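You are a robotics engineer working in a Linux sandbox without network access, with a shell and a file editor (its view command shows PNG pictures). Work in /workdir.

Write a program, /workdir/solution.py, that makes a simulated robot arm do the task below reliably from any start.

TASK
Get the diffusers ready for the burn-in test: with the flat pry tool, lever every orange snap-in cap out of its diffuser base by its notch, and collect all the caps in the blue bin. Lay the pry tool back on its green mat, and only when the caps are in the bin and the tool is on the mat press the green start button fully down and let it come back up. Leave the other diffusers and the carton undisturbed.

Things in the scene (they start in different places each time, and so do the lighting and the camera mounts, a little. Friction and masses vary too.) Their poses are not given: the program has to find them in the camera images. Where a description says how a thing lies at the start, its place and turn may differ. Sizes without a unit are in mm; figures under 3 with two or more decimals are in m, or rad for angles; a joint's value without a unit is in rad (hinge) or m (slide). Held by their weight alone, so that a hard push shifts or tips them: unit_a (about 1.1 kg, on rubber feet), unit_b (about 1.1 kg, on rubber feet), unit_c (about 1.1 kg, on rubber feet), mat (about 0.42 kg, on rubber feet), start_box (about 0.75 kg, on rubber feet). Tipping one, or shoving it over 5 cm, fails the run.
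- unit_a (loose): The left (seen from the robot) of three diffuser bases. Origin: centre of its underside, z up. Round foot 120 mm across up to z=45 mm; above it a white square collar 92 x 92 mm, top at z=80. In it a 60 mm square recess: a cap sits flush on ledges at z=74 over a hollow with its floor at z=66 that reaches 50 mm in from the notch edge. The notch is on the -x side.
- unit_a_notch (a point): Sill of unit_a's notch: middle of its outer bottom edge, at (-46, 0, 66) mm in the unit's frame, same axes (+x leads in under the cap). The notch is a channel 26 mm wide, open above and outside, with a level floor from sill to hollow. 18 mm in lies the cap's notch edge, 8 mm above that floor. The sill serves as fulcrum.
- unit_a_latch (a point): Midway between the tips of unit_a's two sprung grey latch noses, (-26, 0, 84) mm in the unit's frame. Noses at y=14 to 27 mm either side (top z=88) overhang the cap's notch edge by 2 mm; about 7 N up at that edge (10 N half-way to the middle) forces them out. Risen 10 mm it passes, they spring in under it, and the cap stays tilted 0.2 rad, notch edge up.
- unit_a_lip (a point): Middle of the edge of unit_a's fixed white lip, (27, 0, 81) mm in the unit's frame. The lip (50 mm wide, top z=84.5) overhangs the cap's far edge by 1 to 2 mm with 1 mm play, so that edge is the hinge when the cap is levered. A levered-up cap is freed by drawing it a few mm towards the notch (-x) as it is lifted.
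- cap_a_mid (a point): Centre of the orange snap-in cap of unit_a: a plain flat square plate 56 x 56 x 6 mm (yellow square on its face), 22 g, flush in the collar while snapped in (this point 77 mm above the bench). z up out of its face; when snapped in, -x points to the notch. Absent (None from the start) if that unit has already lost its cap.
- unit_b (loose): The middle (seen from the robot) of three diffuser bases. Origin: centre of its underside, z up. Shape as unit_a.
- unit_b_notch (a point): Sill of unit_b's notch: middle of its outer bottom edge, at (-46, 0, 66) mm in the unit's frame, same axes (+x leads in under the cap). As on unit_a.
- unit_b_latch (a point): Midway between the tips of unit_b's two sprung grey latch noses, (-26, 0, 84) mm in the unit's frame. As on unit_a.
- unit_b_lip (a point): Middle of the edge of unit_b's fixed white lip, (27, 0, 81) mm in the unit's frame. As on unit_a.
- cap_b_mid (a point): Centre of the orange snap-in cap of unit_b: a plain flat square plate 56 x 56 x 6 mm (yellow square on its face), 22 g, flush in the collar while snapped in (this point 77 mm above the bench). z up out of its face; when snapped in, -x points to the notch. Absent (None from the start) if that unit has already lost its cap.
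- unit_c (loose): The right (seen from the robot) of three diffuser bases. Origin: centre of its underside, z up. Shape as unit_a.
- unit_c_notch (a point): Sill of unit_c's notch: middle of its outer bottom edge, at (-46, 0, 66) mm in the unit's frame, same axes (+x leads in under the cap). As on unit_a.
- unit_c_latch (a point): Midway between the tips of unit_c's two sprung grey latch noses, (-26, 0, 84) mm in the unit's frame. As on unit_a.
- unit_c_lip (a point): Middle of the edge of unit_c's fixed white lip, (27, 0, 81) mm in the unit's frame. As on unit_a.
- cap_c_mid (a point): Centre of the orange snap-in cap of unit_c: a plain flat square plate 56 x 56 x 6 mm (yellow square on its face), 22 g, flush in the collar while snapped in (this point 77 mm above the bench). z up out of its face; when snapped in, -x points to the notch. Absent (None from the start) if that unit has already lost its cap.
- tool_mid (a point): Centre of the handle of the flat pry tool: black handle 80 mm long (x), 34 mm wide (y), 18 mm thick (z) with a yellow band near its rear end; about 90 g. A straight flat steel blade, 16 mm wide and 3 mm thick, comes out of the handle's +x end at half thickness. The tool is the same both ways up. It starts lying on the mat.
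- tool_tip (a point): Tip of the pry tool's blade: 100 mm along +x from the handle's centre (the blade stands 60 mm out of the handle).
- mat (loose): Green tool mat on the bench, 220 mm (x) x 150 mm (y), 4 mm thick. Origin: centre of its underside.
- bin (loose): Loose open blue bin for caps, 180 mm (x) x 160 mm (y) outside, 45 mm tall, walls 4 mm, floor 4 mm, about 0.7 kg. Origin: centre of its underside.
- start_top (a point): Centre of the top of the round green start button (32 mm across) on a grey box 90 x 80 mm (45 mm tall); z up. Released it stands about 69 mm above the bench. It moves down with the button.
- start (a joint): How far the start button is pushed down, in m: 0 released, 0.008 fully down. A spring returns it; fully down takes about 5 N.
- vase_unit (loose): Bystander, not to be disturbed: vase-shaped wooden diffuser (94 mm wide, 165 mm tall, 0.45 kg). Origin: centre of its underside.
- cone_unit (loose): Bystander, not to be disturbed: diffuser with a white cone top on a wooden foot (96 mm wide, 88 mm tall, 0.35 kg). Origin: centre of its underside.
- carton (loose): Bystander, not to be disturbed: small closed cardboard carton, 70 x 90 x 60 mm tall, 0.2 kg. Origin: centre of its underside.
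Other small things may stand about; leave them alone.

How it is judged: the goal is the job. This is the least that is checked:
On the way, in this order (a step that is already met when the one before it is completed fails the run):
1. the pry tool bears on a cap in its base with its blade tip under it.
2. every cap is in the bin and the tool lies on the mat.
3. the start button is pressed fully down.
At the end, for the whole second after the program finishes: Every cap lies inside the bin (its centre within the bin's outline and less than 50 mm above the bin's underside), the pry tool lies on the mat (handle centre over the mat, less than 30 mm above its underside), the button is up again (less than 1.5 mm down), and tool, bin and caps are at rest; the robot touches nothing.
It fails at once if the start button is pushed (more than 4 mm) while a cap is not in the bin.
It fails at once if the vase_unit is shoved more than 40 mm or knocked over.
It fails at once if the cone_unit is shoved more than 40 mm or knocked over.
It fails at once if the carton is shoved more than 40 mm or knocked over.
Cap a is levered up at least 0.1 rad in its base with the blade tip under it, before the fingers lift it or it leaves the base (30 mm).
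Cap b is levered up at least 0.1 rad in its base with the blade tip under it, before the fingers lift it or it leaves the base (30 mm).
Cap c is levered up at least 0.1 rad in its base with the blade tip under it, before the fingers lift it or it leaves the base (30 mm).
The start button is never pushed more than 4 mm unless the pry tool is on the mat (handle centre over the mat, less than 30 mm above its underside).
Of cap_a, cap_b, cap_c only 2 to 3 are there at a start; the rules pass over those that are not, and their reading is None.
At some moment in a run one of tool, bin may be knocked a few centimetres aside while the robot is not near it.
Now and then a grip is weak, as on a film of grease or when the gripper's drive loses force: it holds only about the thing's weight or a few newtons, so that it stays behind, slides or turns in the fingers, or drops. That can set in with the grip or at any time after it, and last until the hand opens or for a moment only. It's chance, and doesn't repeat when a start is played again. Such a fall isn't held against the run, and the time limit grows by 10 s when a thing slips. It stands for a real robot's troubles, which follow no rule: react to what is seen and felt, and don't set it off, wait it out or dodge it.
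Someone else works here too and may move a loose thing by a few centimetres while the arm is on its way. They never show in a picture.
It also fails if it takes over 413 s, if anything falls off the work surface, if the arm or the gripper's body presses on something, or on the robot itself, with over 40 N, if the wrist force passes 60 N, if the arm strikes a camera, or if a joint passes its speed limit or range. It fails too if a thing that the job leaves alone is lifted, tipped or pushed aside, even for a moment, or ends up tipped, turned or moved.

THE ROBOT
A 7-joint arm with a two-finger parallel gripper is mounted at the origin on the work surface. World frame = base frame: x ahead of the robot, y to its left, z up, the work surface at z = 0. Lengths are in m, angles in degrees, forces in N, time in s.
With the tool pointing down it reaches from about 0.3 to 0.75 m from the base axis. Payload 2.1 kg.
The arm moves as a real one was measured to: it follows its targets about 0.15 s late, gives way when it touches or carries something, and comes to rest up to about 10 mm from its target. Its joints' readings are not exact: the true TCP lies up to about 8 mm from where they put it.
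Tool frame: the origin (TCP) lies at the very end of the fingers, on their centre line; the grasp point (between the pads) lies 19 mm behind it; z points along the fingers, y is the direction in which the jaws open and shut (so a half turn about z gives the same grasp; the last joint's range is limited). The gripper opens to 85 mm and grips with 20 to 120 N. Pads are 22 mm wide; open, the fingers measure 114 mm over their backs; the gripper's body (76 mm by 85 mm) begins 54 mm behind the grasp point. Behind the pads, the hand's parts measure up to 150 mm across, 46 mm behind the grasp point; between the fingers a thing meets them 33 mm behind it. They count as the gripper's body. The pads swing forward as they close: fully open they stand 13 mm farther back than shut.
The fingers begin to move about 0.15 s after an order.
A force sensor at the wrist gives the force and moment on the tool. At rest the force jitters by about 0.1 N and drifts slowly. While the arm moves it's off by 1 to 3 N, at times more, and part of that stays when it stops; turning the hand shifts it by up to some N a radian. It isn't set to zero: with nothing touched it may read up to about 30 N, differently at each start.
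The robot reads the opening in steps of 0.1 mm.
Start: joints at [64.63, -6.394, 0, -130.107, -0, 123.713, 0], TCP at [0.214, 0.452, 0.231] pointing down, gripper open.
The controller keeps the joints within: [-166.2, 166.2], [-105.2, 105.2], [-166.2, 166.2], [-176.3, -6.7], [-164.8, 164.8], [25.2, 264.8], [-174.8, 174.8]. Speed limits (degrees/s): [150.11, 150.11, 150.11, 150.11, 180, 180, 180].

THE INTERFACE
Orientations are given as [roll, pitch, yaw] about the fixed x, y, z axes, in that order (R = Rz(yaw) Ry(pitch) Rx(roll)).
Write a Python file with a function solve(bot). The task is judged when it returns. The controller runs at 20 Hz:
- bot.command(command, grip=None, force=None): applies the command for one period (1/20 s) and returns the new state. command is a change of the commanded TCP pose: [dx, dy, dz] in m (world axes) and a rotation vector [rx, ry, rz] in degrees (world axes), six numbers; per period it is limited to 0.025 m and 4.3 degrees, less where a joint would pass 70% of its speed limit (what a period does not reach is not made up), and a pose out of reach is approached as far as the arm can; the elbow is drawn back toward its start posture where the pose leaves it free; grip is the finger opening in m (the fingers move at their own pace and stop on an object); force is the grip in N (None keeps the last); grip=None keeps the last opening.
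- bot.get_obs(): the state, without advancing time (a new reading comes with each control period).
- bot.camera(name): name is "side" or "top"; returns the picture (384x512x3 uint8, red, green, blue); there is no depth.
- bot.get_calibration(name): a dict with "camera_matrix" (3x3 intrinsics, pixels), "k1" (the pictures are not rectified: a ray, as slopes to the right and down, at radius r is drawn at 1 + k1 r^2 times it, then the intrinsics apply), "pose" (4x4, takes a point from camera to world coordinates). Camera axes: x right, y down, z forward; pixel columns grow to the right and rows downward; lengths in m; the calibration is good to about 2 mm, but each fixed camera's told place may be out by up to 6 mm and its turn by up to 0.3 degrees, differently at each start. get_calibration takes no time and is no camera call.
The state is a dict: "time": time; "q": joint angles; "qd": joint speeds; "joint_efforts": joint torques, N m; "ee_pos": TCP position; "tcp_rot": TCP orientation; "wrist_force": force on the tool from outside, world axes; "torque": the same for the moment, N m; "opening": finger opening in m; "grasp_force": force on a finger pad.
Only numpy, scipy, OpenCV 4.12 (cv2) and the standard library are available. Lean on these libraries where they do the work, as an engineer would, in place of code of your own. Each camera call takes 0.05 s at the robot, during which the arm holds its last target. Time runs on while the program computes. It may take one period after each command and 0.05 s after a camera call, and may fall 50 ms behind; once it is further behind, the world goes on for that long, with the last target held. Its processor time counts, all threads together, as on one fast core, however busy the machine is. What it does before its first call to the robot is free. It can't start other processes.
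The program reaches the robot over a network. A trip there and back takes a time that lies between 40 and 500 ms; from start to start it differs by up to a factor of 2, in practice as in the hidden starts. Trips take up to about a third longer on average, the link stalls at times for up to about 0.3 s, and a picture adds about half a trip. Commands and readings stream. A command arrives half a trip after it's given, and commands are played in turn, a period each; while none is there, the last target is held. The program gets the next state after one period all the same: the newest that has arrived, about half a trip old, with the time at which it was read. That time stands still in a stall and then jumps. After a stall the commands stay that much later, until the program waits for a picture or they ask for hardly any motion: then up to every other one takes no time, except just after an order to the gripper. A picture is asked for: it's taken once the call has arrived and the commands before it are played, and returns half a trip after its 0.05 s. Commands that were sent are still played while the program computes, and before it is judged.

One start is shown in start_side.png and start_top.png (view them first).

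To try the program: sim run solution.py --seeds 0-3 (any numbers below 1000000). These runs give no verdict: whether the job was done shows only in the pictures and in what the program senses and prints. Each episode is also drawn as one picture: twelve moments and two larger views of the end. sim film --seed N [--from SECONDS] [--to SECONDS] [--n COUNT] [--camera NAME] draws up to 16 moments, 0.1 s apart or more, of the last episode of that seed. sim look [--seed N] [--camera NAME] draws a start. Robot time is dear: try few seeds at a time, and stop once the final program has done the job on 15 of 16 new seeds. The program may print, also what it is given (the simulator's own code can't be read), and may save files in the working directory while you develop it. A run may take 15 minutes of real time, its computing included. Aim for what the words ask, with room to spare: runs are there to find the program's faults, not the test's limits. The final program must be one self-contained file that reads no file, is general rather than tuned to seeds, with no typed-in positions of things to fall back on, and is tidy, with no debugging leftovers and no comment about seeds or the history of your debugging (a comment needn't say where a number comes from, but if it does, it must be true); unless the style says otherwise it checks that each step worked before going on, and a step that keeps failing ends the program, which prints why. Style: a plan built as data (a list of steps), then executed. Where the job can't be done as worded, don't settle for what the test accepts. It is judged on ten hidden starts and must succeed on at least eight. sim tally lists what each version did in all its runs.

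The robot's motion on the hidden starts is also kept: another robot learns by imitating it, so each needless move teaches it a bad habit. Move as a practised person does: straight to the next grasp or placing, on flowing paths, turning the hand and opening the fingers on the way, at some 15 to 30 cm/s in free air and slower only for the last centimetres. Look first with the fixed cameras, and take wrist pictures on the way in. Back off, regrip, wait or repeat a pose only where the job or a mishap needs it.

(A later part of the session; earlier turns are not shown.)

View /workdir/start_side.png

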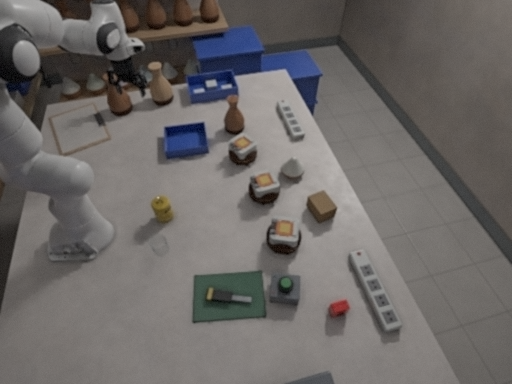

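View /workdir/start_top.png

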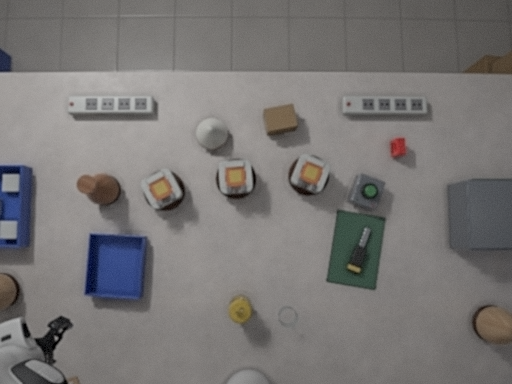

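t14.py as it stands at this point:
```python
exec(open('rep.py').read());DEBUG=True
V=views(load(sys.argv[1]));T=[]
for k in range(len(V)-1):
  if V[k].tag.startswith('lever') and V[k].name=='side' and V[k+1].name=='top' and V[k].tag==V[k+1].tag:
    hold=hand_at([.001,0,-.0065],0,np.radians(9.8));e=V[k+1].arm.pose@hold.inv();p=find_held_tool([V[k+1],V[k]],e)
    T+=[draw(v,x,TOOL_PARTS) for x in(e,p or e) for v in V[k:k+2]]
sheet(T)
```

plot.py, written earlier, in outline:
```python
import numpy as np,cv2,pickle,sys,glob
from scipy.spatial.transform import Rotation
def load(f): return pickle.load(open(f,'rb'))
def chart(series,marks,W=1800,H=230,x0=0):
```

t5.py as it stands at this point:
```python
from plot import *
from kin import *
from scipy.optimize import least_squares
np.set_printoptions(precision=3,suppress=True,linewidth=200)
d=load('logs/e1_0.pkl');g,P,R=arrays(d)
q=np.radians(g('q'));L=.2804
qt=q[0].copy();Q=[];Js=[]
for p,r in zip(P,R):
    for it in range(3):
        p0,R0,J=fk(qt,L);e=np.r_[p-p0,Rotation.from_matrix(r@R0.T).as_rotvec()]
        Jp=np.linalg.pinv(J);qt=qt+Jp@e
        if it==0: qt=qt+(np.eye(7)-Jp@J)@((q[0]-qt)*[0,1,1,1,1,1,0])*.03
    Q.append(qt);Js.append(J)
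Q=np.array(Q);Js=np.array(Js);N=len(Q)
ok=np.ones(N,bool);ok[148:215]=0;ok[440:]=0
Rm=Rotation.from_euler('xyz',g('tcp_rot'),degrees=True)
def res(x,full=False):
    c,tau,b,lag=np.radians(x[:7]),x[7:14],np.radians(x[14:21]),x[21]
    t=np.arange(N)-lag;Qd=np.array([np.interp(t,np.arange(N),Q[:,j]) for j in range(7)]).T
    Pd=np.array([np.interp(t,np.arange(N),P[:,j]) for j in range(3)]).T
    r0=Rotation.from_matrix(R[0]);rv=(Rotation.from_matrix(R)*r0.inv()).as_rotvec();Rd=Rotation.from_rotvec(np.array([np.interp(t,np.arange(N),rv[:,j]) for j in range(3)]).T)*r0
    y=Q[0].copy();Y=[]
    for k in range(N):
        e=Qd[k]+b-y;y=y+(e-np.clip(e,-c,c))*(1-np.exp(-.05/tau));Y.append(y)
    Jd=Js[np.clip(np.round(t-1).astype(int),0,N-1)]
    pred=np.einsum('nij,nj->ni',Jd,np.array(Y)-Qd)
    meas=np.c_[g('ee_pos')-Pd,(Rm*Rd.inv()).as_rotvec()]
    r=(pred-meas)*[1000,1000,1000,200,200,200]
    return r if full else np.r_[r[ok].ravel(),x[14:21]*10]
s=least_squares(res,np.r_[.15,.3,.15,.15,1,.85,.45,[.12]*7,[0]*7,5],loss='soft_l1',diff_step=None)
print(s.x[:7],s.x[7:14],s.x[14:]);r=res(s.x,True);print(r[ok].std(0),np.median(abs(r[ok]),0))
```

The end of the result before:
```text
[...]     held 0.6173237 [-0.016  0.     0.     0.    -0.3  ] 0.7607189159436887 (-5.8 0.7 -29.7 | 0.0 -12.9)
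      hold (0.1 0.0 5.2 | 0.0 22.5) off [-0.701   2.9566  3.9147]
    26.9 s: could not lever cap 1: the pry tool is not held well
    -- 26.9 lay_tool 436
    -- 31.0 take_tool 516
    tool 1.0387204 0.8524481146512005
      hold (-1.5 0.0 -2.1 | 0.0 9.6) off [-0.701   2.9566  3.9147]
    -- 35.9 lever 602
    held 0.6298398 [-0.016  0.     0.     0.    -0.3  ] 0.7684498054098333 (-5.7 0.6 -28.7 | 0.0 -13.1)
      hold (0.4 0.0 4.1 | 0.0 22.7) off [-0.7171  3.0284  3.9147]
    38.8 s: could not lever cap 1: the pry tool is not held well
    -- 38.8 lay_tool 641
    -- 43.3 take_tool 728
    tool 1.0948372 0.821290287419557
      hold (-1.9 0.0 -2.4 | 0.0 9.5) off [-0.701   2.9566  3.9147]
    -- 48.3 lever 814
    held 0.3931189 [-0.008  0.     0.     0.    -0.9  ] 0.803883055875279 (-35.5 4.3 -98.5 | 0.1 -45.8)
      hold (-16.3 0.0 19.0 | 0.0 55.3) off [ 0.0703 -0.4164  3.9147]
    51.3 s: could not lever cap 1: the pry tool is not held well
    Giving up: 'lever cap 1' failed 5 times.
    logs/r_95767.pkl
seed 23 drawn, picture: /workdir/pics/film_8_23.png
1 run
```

```bash
cd /workdir; cat > t14.py <<'E'
exec(open('rep.py').read());DEBUG=True
T=[]
for f in sys.argv[1:]:
  f,*n=f.split(':');V=views(load(f));T0=[]
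  for k in range(len(V)-1):
   if V[k].tag.startswith('lever') and V[k].name=='side' and V[k+1].name=='top' and V[k].tag==V[k+1].tag:
    hold=hand_at([.001,0,-.0065],0,np.radians(9.8));e=V[k+1].arm.pose@hold.inv();p=find_held_tool([V[k+1],V[k]],e)
    T0.append([draw(v,x,TOOL_PARTS[1:2]+[HANDLE,BLADE] if j else [],h=30,k=7) for j,x in enumerate((e,p or e)) for v in V[k:k+2]])
  T+=sum([T0[int(i)] for i in n] if n else T0,[])
sheet(T)
E
python3 t14.py logs/r_52332.pkl:0:3 logs/r_95767.pkl:0:1; python3 plot.py logs/r_52332.pkl 0 1200
```

View /workdir/v2.png

View /workdir/v.png

```text
held 0.7649105 [ 0.    -0.007  0.     0.     0.   ] 0.911961098953933 (0.1 -2.2 -4.3 | 0.0 -1.5)
held 0.74735403 [0. 0. 0. 0. 0.] 0.9234379457420241 (-0.8 -0.2 -0.5 | -0.0 -1.8)
held 0.72109866 [-0.008  0.     0.     0.    -0.3  ] 0.8954044972006634 (2.2 1.4 -7.3 | -0.0 0.8)
held 0.7536849 [ 0.   0.   0.   0.  -0.9] 0.8695485423233111 (-22.5 1.5 -62.7 | -0.1 -44.1)
held 0.80237085 [ 0.   0.   0.   0.  -0.9] 0.8542898984354712 (-22.7 -0.6 -65.2 | -0.3 -45.0)
held 0.77642304 [ 0.   0.   0.   0.  -0.9] 0.8549781088438009 (-21.6 -0.6 -63.6 | -0.3 -42.8)
held 0.7871001 [ 0.   0.   0.   0.  -0.9] 0.8613027354982837 (-22.9 -0.6 -64.5 | -0.3 -44.8)
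held 0.6689366 [-0.008 -0.007  0.     0.    -0.3  ] 0.7664152620005242 (-4.3 -3.5 -28.6 | 0.1 -14.0)
held 0.5674144 [-0.008  0.     0.     0.    -0.45 ] 0.7689371815742175 (-4.1 0.5 -35.1 | 0.0 -15.1)
held 0.5612771 [-0.008  0.     0.     0.    -0.45 ] 0.7788832273175754 (-4.1 0.5 -34.3 | 0.0 -15.2)
held 0.39388922 [-0.024 -0.007  0.     0.     0.   ] 0.4814819440492172 (-18.7 -4.2 -8.2 | 0.0 -4.4)
[(0, 'survey'), (2, 'take_tool'), (105, 'lever'), (367, 'lever'), (631, 'lay_tool'), (736, 'take_tool'), (823, 'lever'), (1130, 'lever'), (1179, 'lay_tool'), (1266, 'take_tool'), (1355, 'lever'), (1406, 'lay_tool'), (1494, 'take_tool'), (1587, 'lever'), (1609, 'take_tool'), (1685, 'lever'), (1736, 'lay_tool'), (1821, 'take_tool'), (1909, 'lever')]
```

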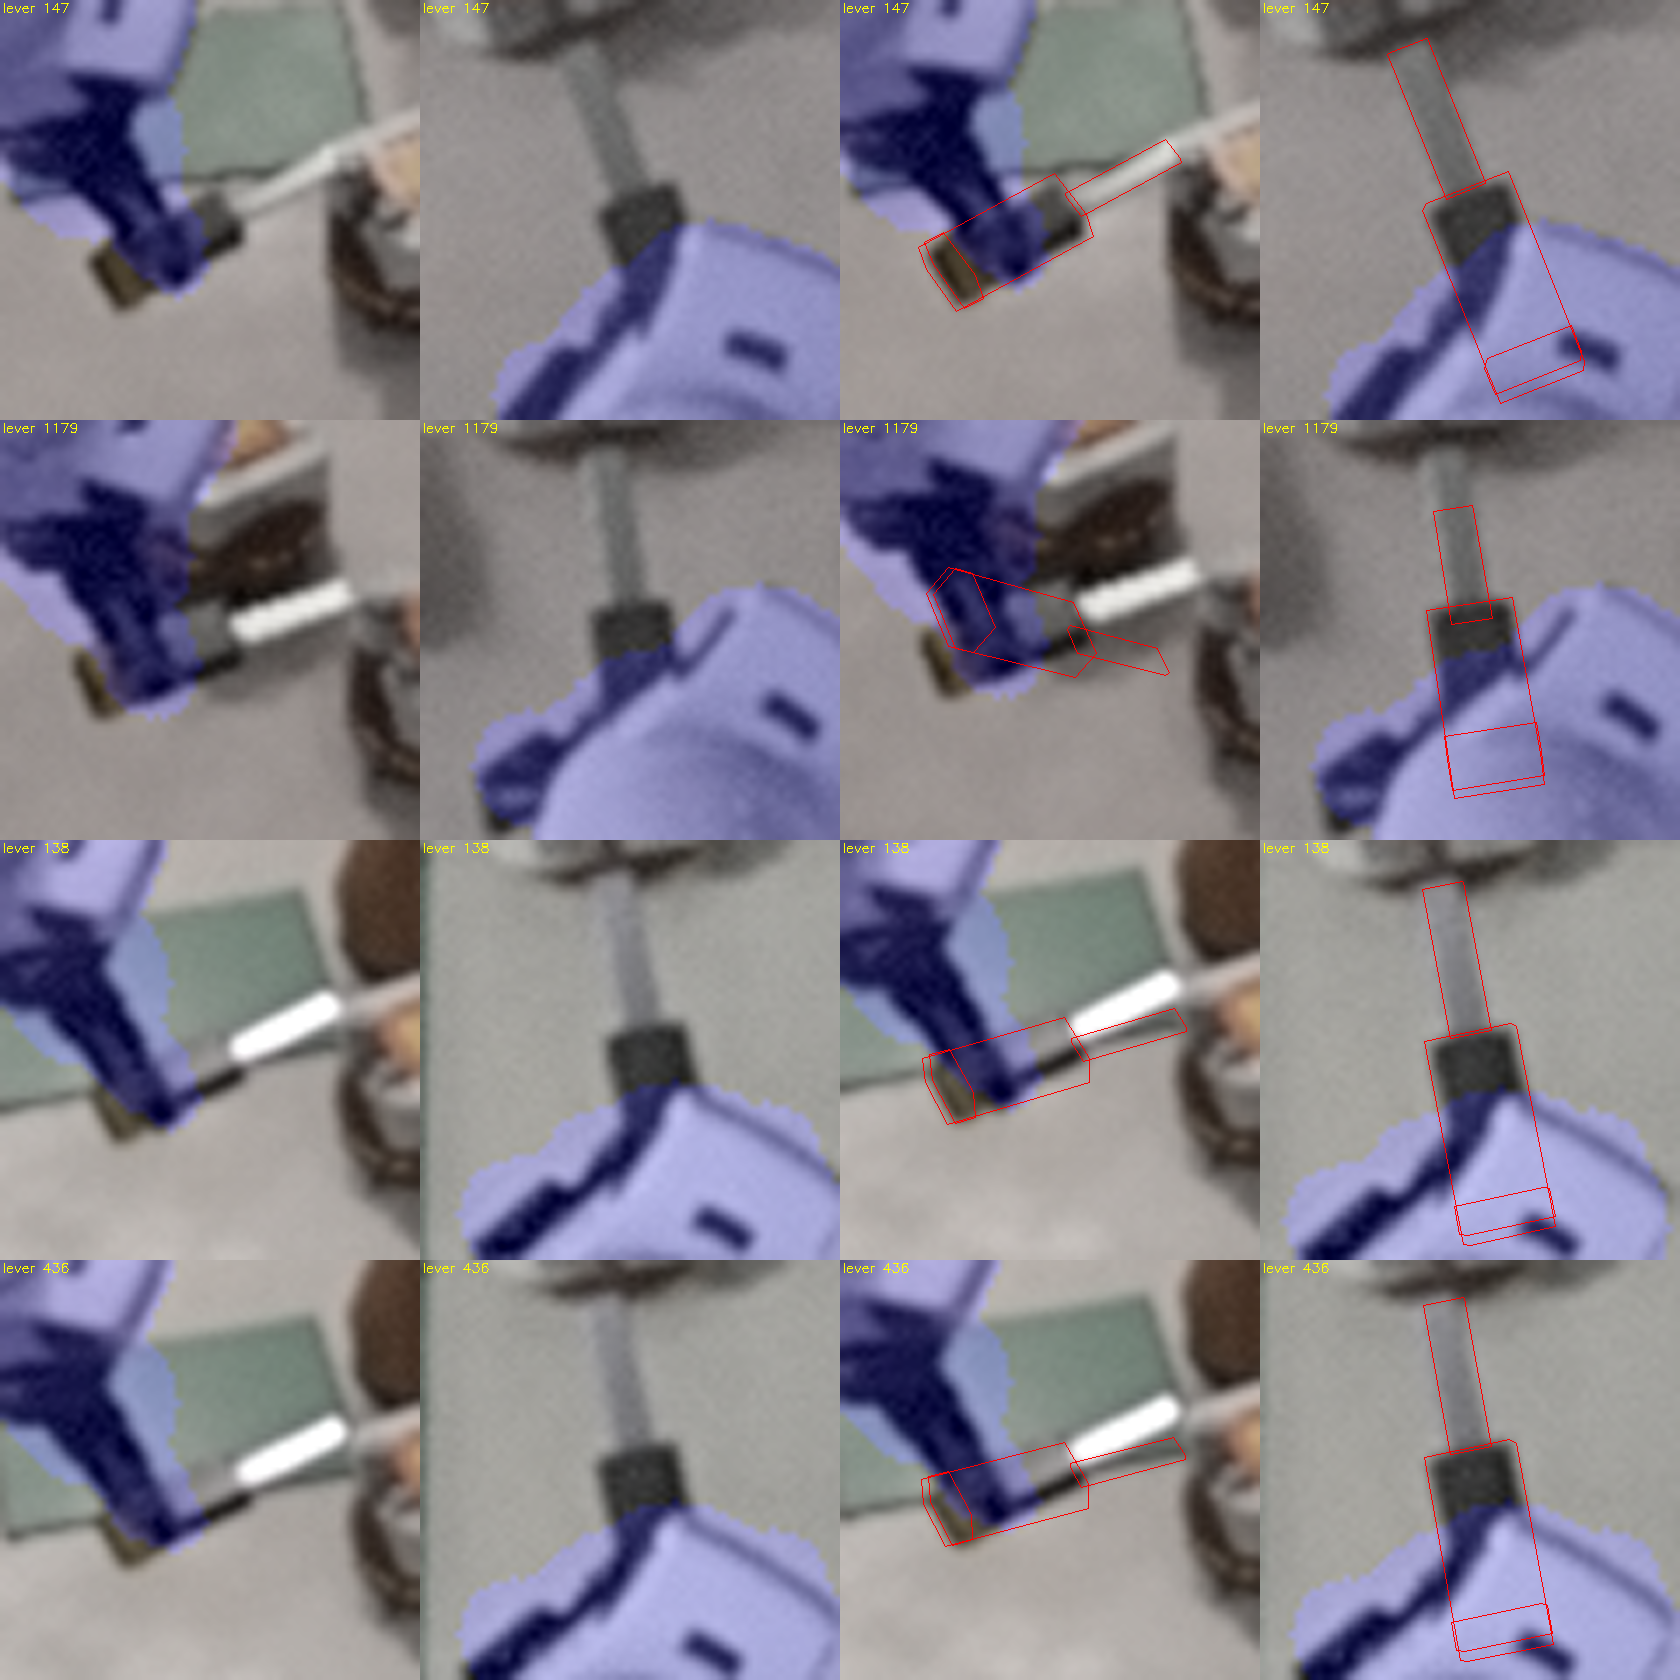

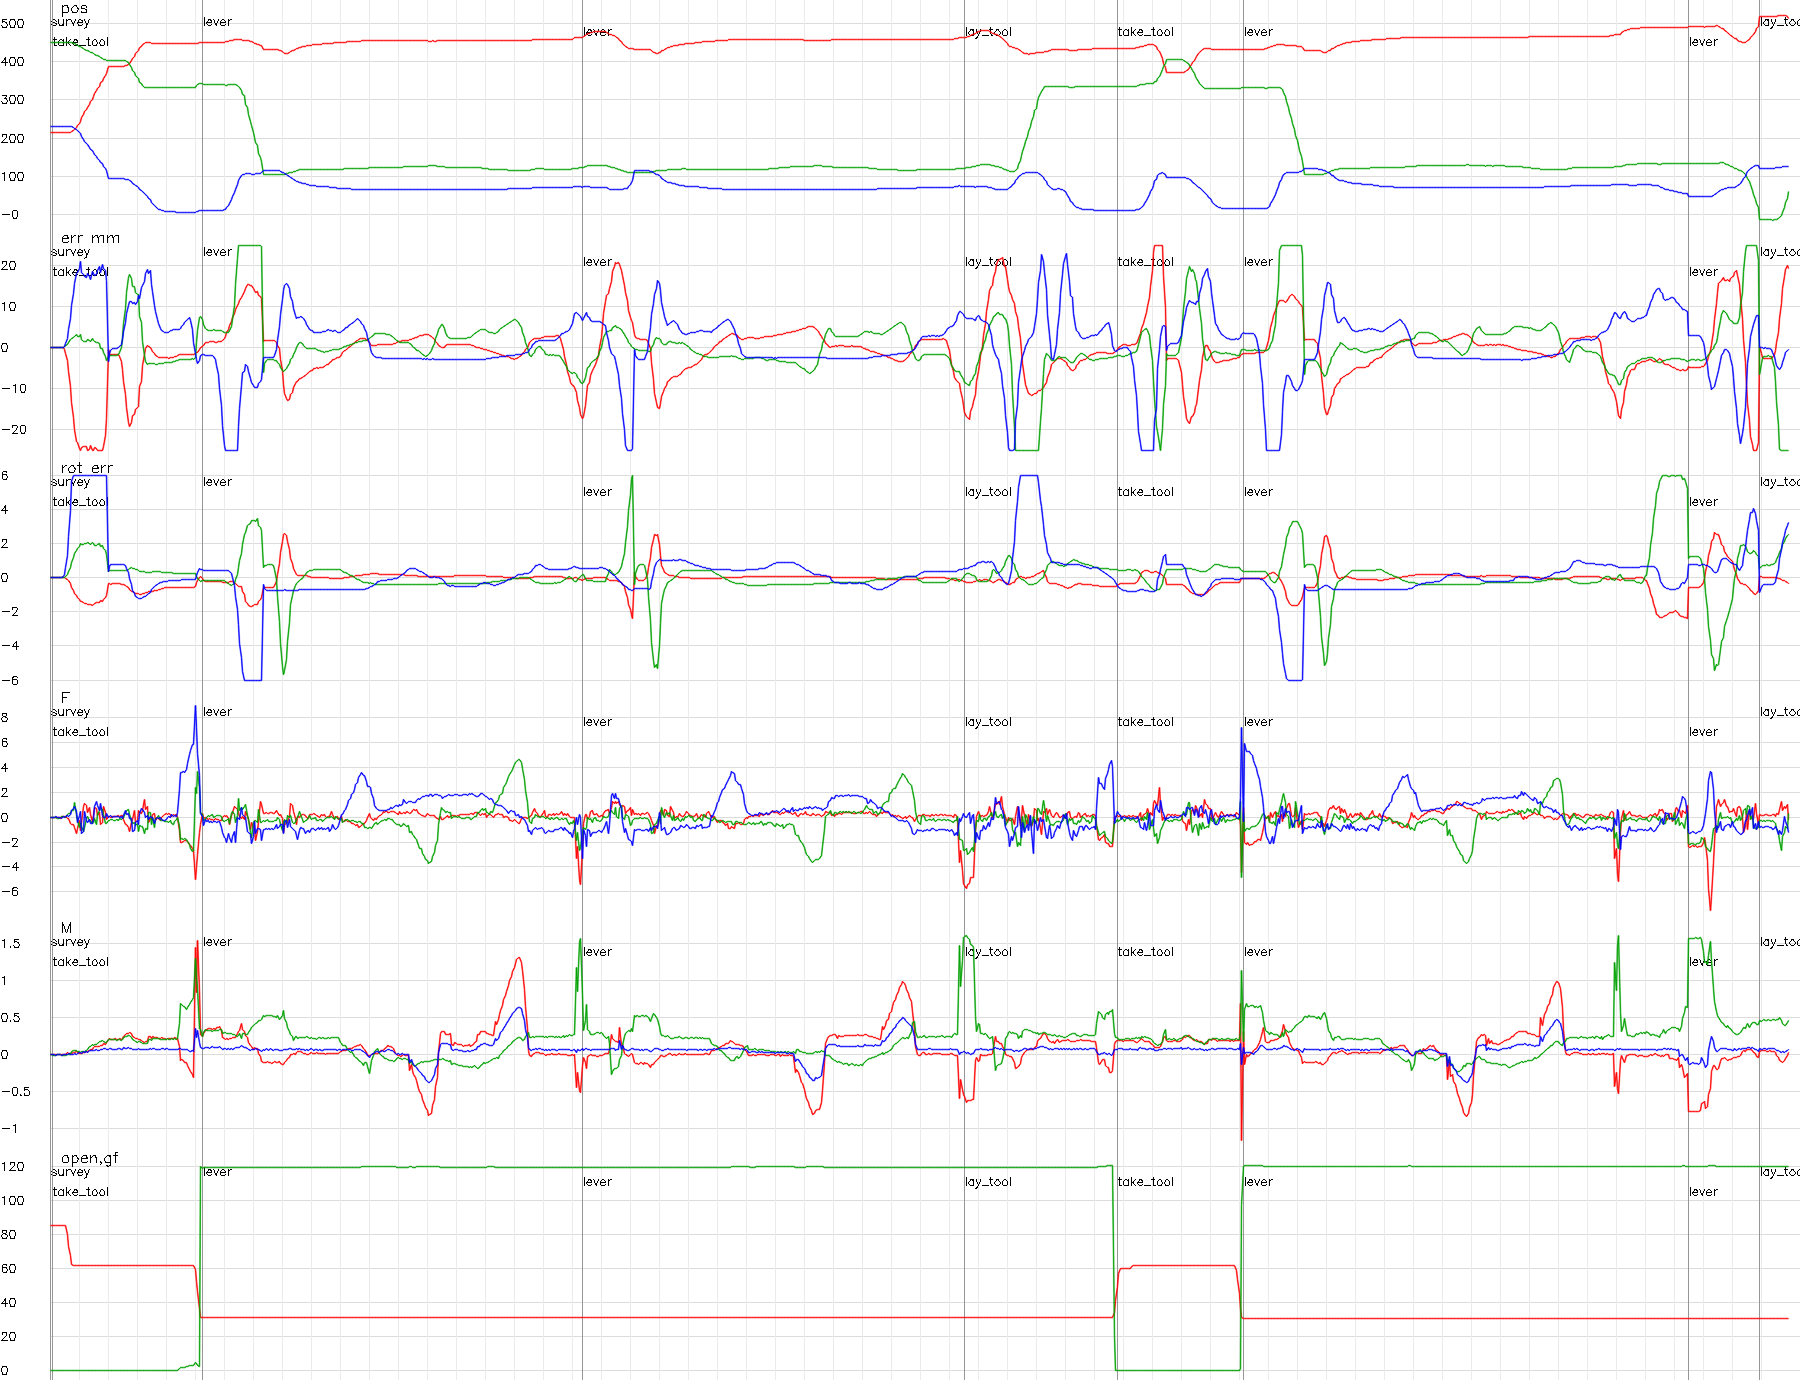

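```bash
cd /workdir; cat > t17.py <<'E'
exec(open('lib.py').read())
from scipy.ndimage import median_filter
# per-joint play model: joint error as a function of the measured direction of motion
for f,lag in [(a.split(':')[0],int(a.split(':')[1])) for a in sys.argv[1:]]:
    d=load(f);L=d['log'];N=len(L)
    q=np.radians([l[0]['q'] for l in L]);qd=np.array([l[0]['qd'] for l in L]);F=np.array([l[0]['wrist_force'] for l in L])
    G=[Pose(l[1],l[2]) for l in L];pics={p[4]:p[3] for p in d['pics']}
    sq=qq=np.radians(d['pics'][0][3]['q']);drive=np.zeros(7);S=[];prev=G[0];D=[]
    for i in range(N):
        if i in pics: qq=np.radians(pics[i]['q'])
        if i and (L[i][4]!=L[i-1][4]).any() and False: pass
        J=jacobian(qq);pull=ELBOW_PULL*(sq-qq);dq=pull+np.linalg.pinv(J)@(twist(prev,G[i])-J@pull);qq=qq+dq;prev=G[i]
        drive=np.clip(drive+np.clip(dq/(.3*DEAD_BAND),-.6,.6),-1,1);S.append(twisted(G[i],J@(DEAD_BAND*drive)).shifted(L[i][3]))
    s=np.zeros(7);A=[];B=[];base=median_filter(F,(201,1))
    for i in range(N):
        s=np.where(abs(qd[i])>.5,np.sign(qd[i]),s)
        if i<30 or any(i-lag-4<k<=i for k in pics):continue
        v=np.array([twist(S[k],S[k+1]) for k in range(i-lag-3,i-lag+3)])/DT
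        if np.linalg.norm(v[:,:3],axis=1).max()>.045 or np.linalg.norm(v[:,3:],axis=1).max()>.08 or np.linalg.norm(F[i]-base[i])>1.5:continue
        st=L[i][0];P=Pose(st['ee_pos'],Rotation.from_euler('xyz',st['tcp_rot'],degrees=True).as_matrix())
        W=np.array([1,1,1,.3,.3,.3])[:,None]*1000;J=jacobian(q[i])
        A.append(W*np.c_[-J*s*np.pi/180,-v.mean(0),J[:,[1,3,5]]*np.pi/180]);B.append(W[:,0]*twist(S[i-lag],P))
    A=np.vstack(A);B=np.concatenate(B);x=least_squares(lambda x:A@x-B,np.zeros(11),loss='soft_l1').x
    print(f,len(B)//6,'c',x[:7].round(2),'dt',x[7].round(3),'bias',x[8:].round(2),'rms',(A@x-B).reshape(-1,6).std(0).round(1))
E
python3 t17.py logs/s1a.pkl:9 logs/r_52332.pkl:11 logs/r_95767.pkl:11
```

```text
logs/s1a.pkl 144 c [-0.1   0.2  -0.08 -0.01  0.08  0.3   0.63] dt -0.098 bias [-0.66 -0.78 -0.63] rms [2.1 1.3 1.1 1.7 3.9 1.9]
logs/r_52332.pkl 510 c [ 0.05  0.17 -0.04 -0.31  0.26  0.52  0.46] dt 0.225 bias [ 0.26 -0.15  0.23] rms [3.9 2.2 3.2 2.2 4.5 2.1]
logs/r_95767.pkl 133 c [-0.08 -0.33 -0.    0.07  0.01  0.44  0.13] dt -0.047 bias [-1.03 -0.59 -0.71] rms [1.3 1.3 2.9 1.6 1.9 1.1]
```

```bash
cd /workdir; cat > t18.py <<'E'
src=open('t17.py').read().split("    s=np.zeros(7);A=[]")[0].replace("S.append(","D.append(drive);S.append(")
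exec(src)
from plot import chart
E=[];E2=[];T=[]
for i in range(N):
    st=L[i][0];P=Pose(st['ee_pos'],Rotation.from_euler('xyz',st['tcp_rot'],degrees=True).as_matrix());k=max(i-lag,0)
    for p in pics:
        if p-1>k and p<=i:k=p-1
    e=twist(S[k],P);E.append(np.degrees(np.linalg.pinv(jacobian(q[i]))@e));E2.append(twist(G[k],P)[:3]*1000);T.append(L[k][3]*1000)
E=np.array(E);a,b=820,1130;D=np.array(D)
chart([(n,y[a:b]) for n,y in[('e 2 4 6',np.clip(E[:,[1,3,5]],-3,3)),('qd 2 4 6',np.clip(qd[:,[1,3,5]],-4,4)),('drive (early)',D[:,[1,3,5]]),('goal err',np.clip(E2,-10,10)),('trim',np.array(T)),('F',F-F[a+40])]],d['marks'],x0=a)
E
python3 t18.py logs/r_52332.pkl:11
```

View /workdir/v.png

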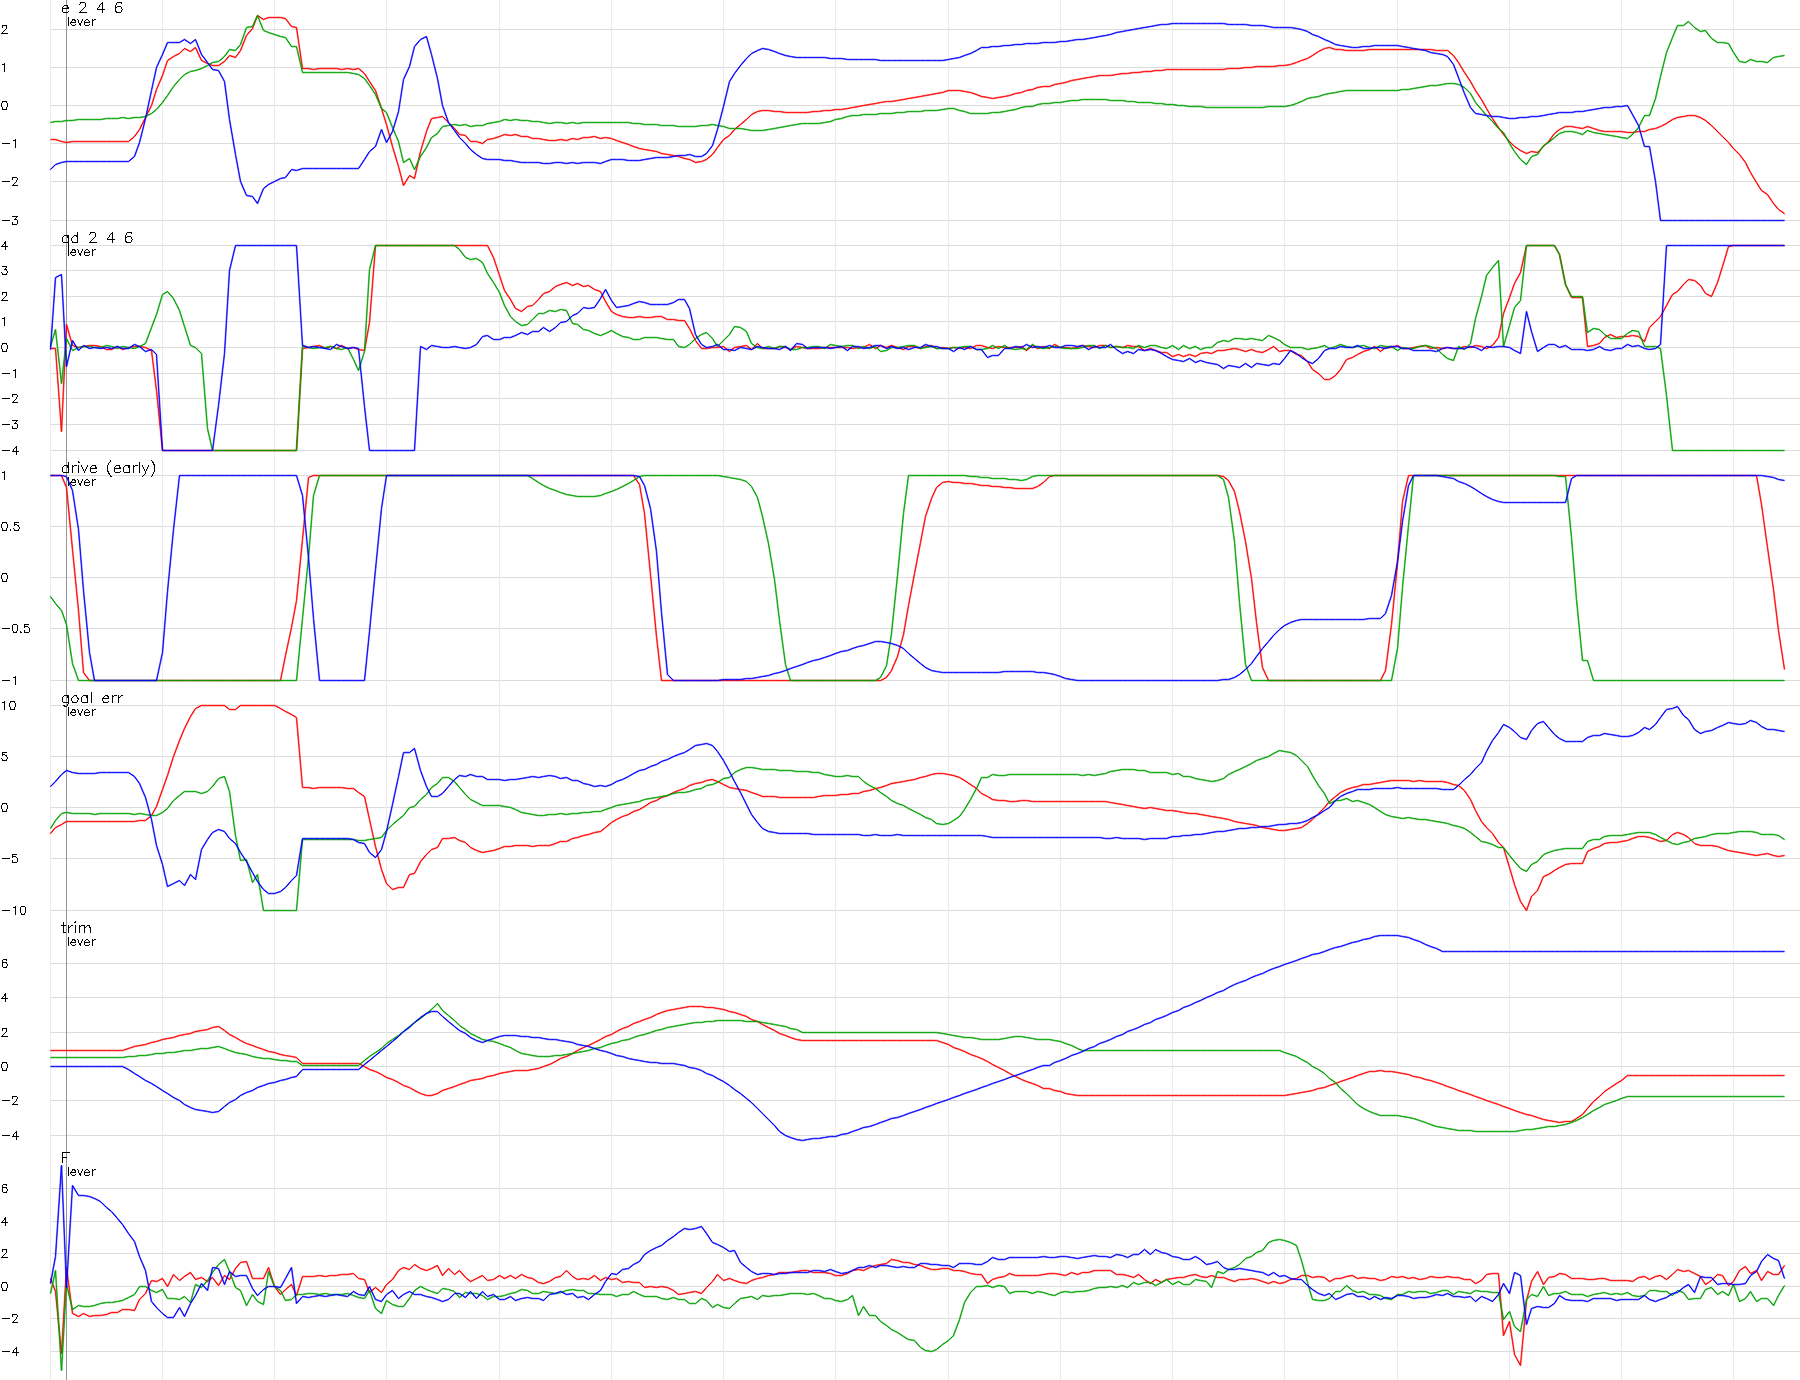

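```bash
cd /workdir; cat > t19.py <<'E'
src=open('t17.py').read().split("    s=np.zeros(7);A=[]")[0]
src=src.replace("for f,lag in","DATA=[]\nfor f,lag in")+'''
    s=np.zeros(7);base=median_filter(F,(201,1))
    for i in range(N):
        s=np.where(abs(qd[i])>.6,np.sign(qd[i]),s)
        if i<30 or any(i-lag-4<k<=i for k in pics):continue
        v=np.array([twist(S[k],S[k+1]) for k in range(i-lag-2,i-lag+2)])/DT
        if np.linalg.norm(v[:,:3],axis=1).max()>.3 or np.linalg.norm(F[i]-base[i])>1.5 or (abs(qd[i,[1,3,5]])<.6).any():continue
        if np.linalg.norm(v[0,:3]-v[-1,:3])>.03: continue
        st=L[i][0];P=Pose(st['ee_pos'],Rotation.from_euler('xyz',st['tcp_rot'],degrees=True).as_matrix())
        seg=sum(k<=i for k in pics)
        DATA.append((jacobian(q[i]),s*(abs(qd[i])>.3),v.mean(0),twist(S[i-lag],P),(f,seg)))
'''
exec(src)
J,s,v,e=[np.array([d[k] for d in DATA]) for k in range(4)];keys=sorted({d[4] for d in DATA});seg=np.array([keys.index(d[4]) for d in DATA]);print(len(J),len(keys))
W=np.array([1,1,1,.3,.3,.3])*1000;wt=1/(1+np.linalg.norm(v[:,:3],axis=1)/.1)[:,None]
Kq0=np.array([40,30,50,25,35,25,10.])
def pred(x,mode):
    if mode=='diag': return -np.einsum('nij,nj->ni',J,s*np.radians(x[:7]))
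    Kx=np.repeat(np.exp(x[7:9])*[750,15],3);Kq=Kq0*np.exp(x[9:16])
    K=np.diag(Kq)+np.einsum('nki,k,nkj->nij',J,Kx,J)
    return -np.einsum('nij,nj->ni',J,np.linalg.solve(K,(s*x[:7])[...,None])[...,0])
for mode,reg in(('diag',1e3),('hyb',1e3),('hyb',5)):
    def res(x):
        r=(pred(x,mode)-e)*W*wt;V=v*W*wt
        dt=np.bincount(seg,(r*V).sum(1))/np.bincount(seg,(V*V).sum(1));r=r-dt[seg,None]*V
        return np.r_[r.ravel(),x[7:]*reg]
    o=least_squares(res,np.r_[np.ones(7),np.zeros(9)],loss='soft_l1');r=o.fun[:-9].reshape(-1,6)
    print(mode,o.x[:7].round(2),(np.exp(o.x[7:9])*[750,15]).round(),(Kq0*np.exp(o.x[9:])).round(),r.std(0).round(2),round(o.cost))
E
python3 t19.py logs/s1a.pkl:9 logs/r_52332.pkl:11 logs/r_95767.pkl:11;for a in s1a.pkl:9 r_52332.pkl:11 r_95767.pkl:11; do python3 t19.py logs/$a; done
```

```text
538 38
diag [-0.4   0.22 -0.31  0.16  0.66  1.38  0.77] [750.  15.] [40. 30. 50. 25. 35. 25. 10.] [1.99 1.7  1.63 1.11 1.59 1.16] 2112
hyb [0.73 1.3  0.36 1.21 1.17 1.67 0.48] [750.  15.] [40. 30. 50. 25. 35. 25. 10.] [1.54 1.98 1.83 0.94 1.4  1.55] 2351
hyb [ 5.59 12.92 -0.54 11.42  0.14  2.19  0.42] [683.  13.] [ 147. 1021.    2.  973.    6.   27.    9.] [1.73 1.88 1.45 0.87 1.19 1.28] 1928
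259 15
diag [-0.6   0.25 -0.43  0.12  0.53  1.32  0.66] [750.  15.] [40. 30. 50. 25. 35. 25. 10.] [1.82 1.23 1.42 1.09 1.19 1.14] 857
hyb [0.25 2.13 0.48 0.73 1.04 1.49 0.47] [750.  15.] [40. 30. 50. 25. 35. 25. 10.] [1.32 1.41 2.14 0.79 1.04 1.51] 908
hyb [ 2.27  3.51 -0.25  1.95  0.15 10.07  0.35] [1763.   10.] [ 50.  37.   7.  27.   5. 221.   7.] [1.33 1.42 1.81 0.73 0.97 1.36] 817
189 14
diag [-0.22  0.24 -0.21  0.13  0.9   1.36  1.09] [750.  15.] [40. 30. 50. 25. 35. 25. 10.] [2.09 1.58 1.6  1.12 1.96 1.26] 769
hyb [0.47 0.64 0.25 1.37 1.14 1.75 0.44] [750.  15.] [40. 30. 50. 25. 35. 25. 10.] [1.74 1.69 1.44 1.14 1.71 1.51] 868
hyb [-1.32  3.3  -0.93  5.84  0.24  1.1   0.4 ] [386.  12.] [283. 290. 274. 520.   8.   6.   9.] [1.59 1.51 1.07 1.05 1.49 1.24] 653
90 9
diag [-0.63  0.08 -0.33  0.3   0.43  1.45  0.26] [750.  15.] [40. 30. 50. 25. 35. 25. 10.] [1.48 2.45 2.2  1.12 1.3  0.83] 387
hyb [ 2.    0.51 -0.44  2.4   1.44  2.11  0.58] [750.  15.] [40. 30. 50. 25. 35. 25. 10.] [1.11 2.56 1.97 1.59 0.95 1.32] 429
hyb [ 5.8   0.01 -1.33 10.68  0.14  2.46  0.36] [582.   9.] [110.  79.   4. 546.   8.  33.  10.] [1.41 2.4  1.72 0.66 0.84 0.77] 310
```

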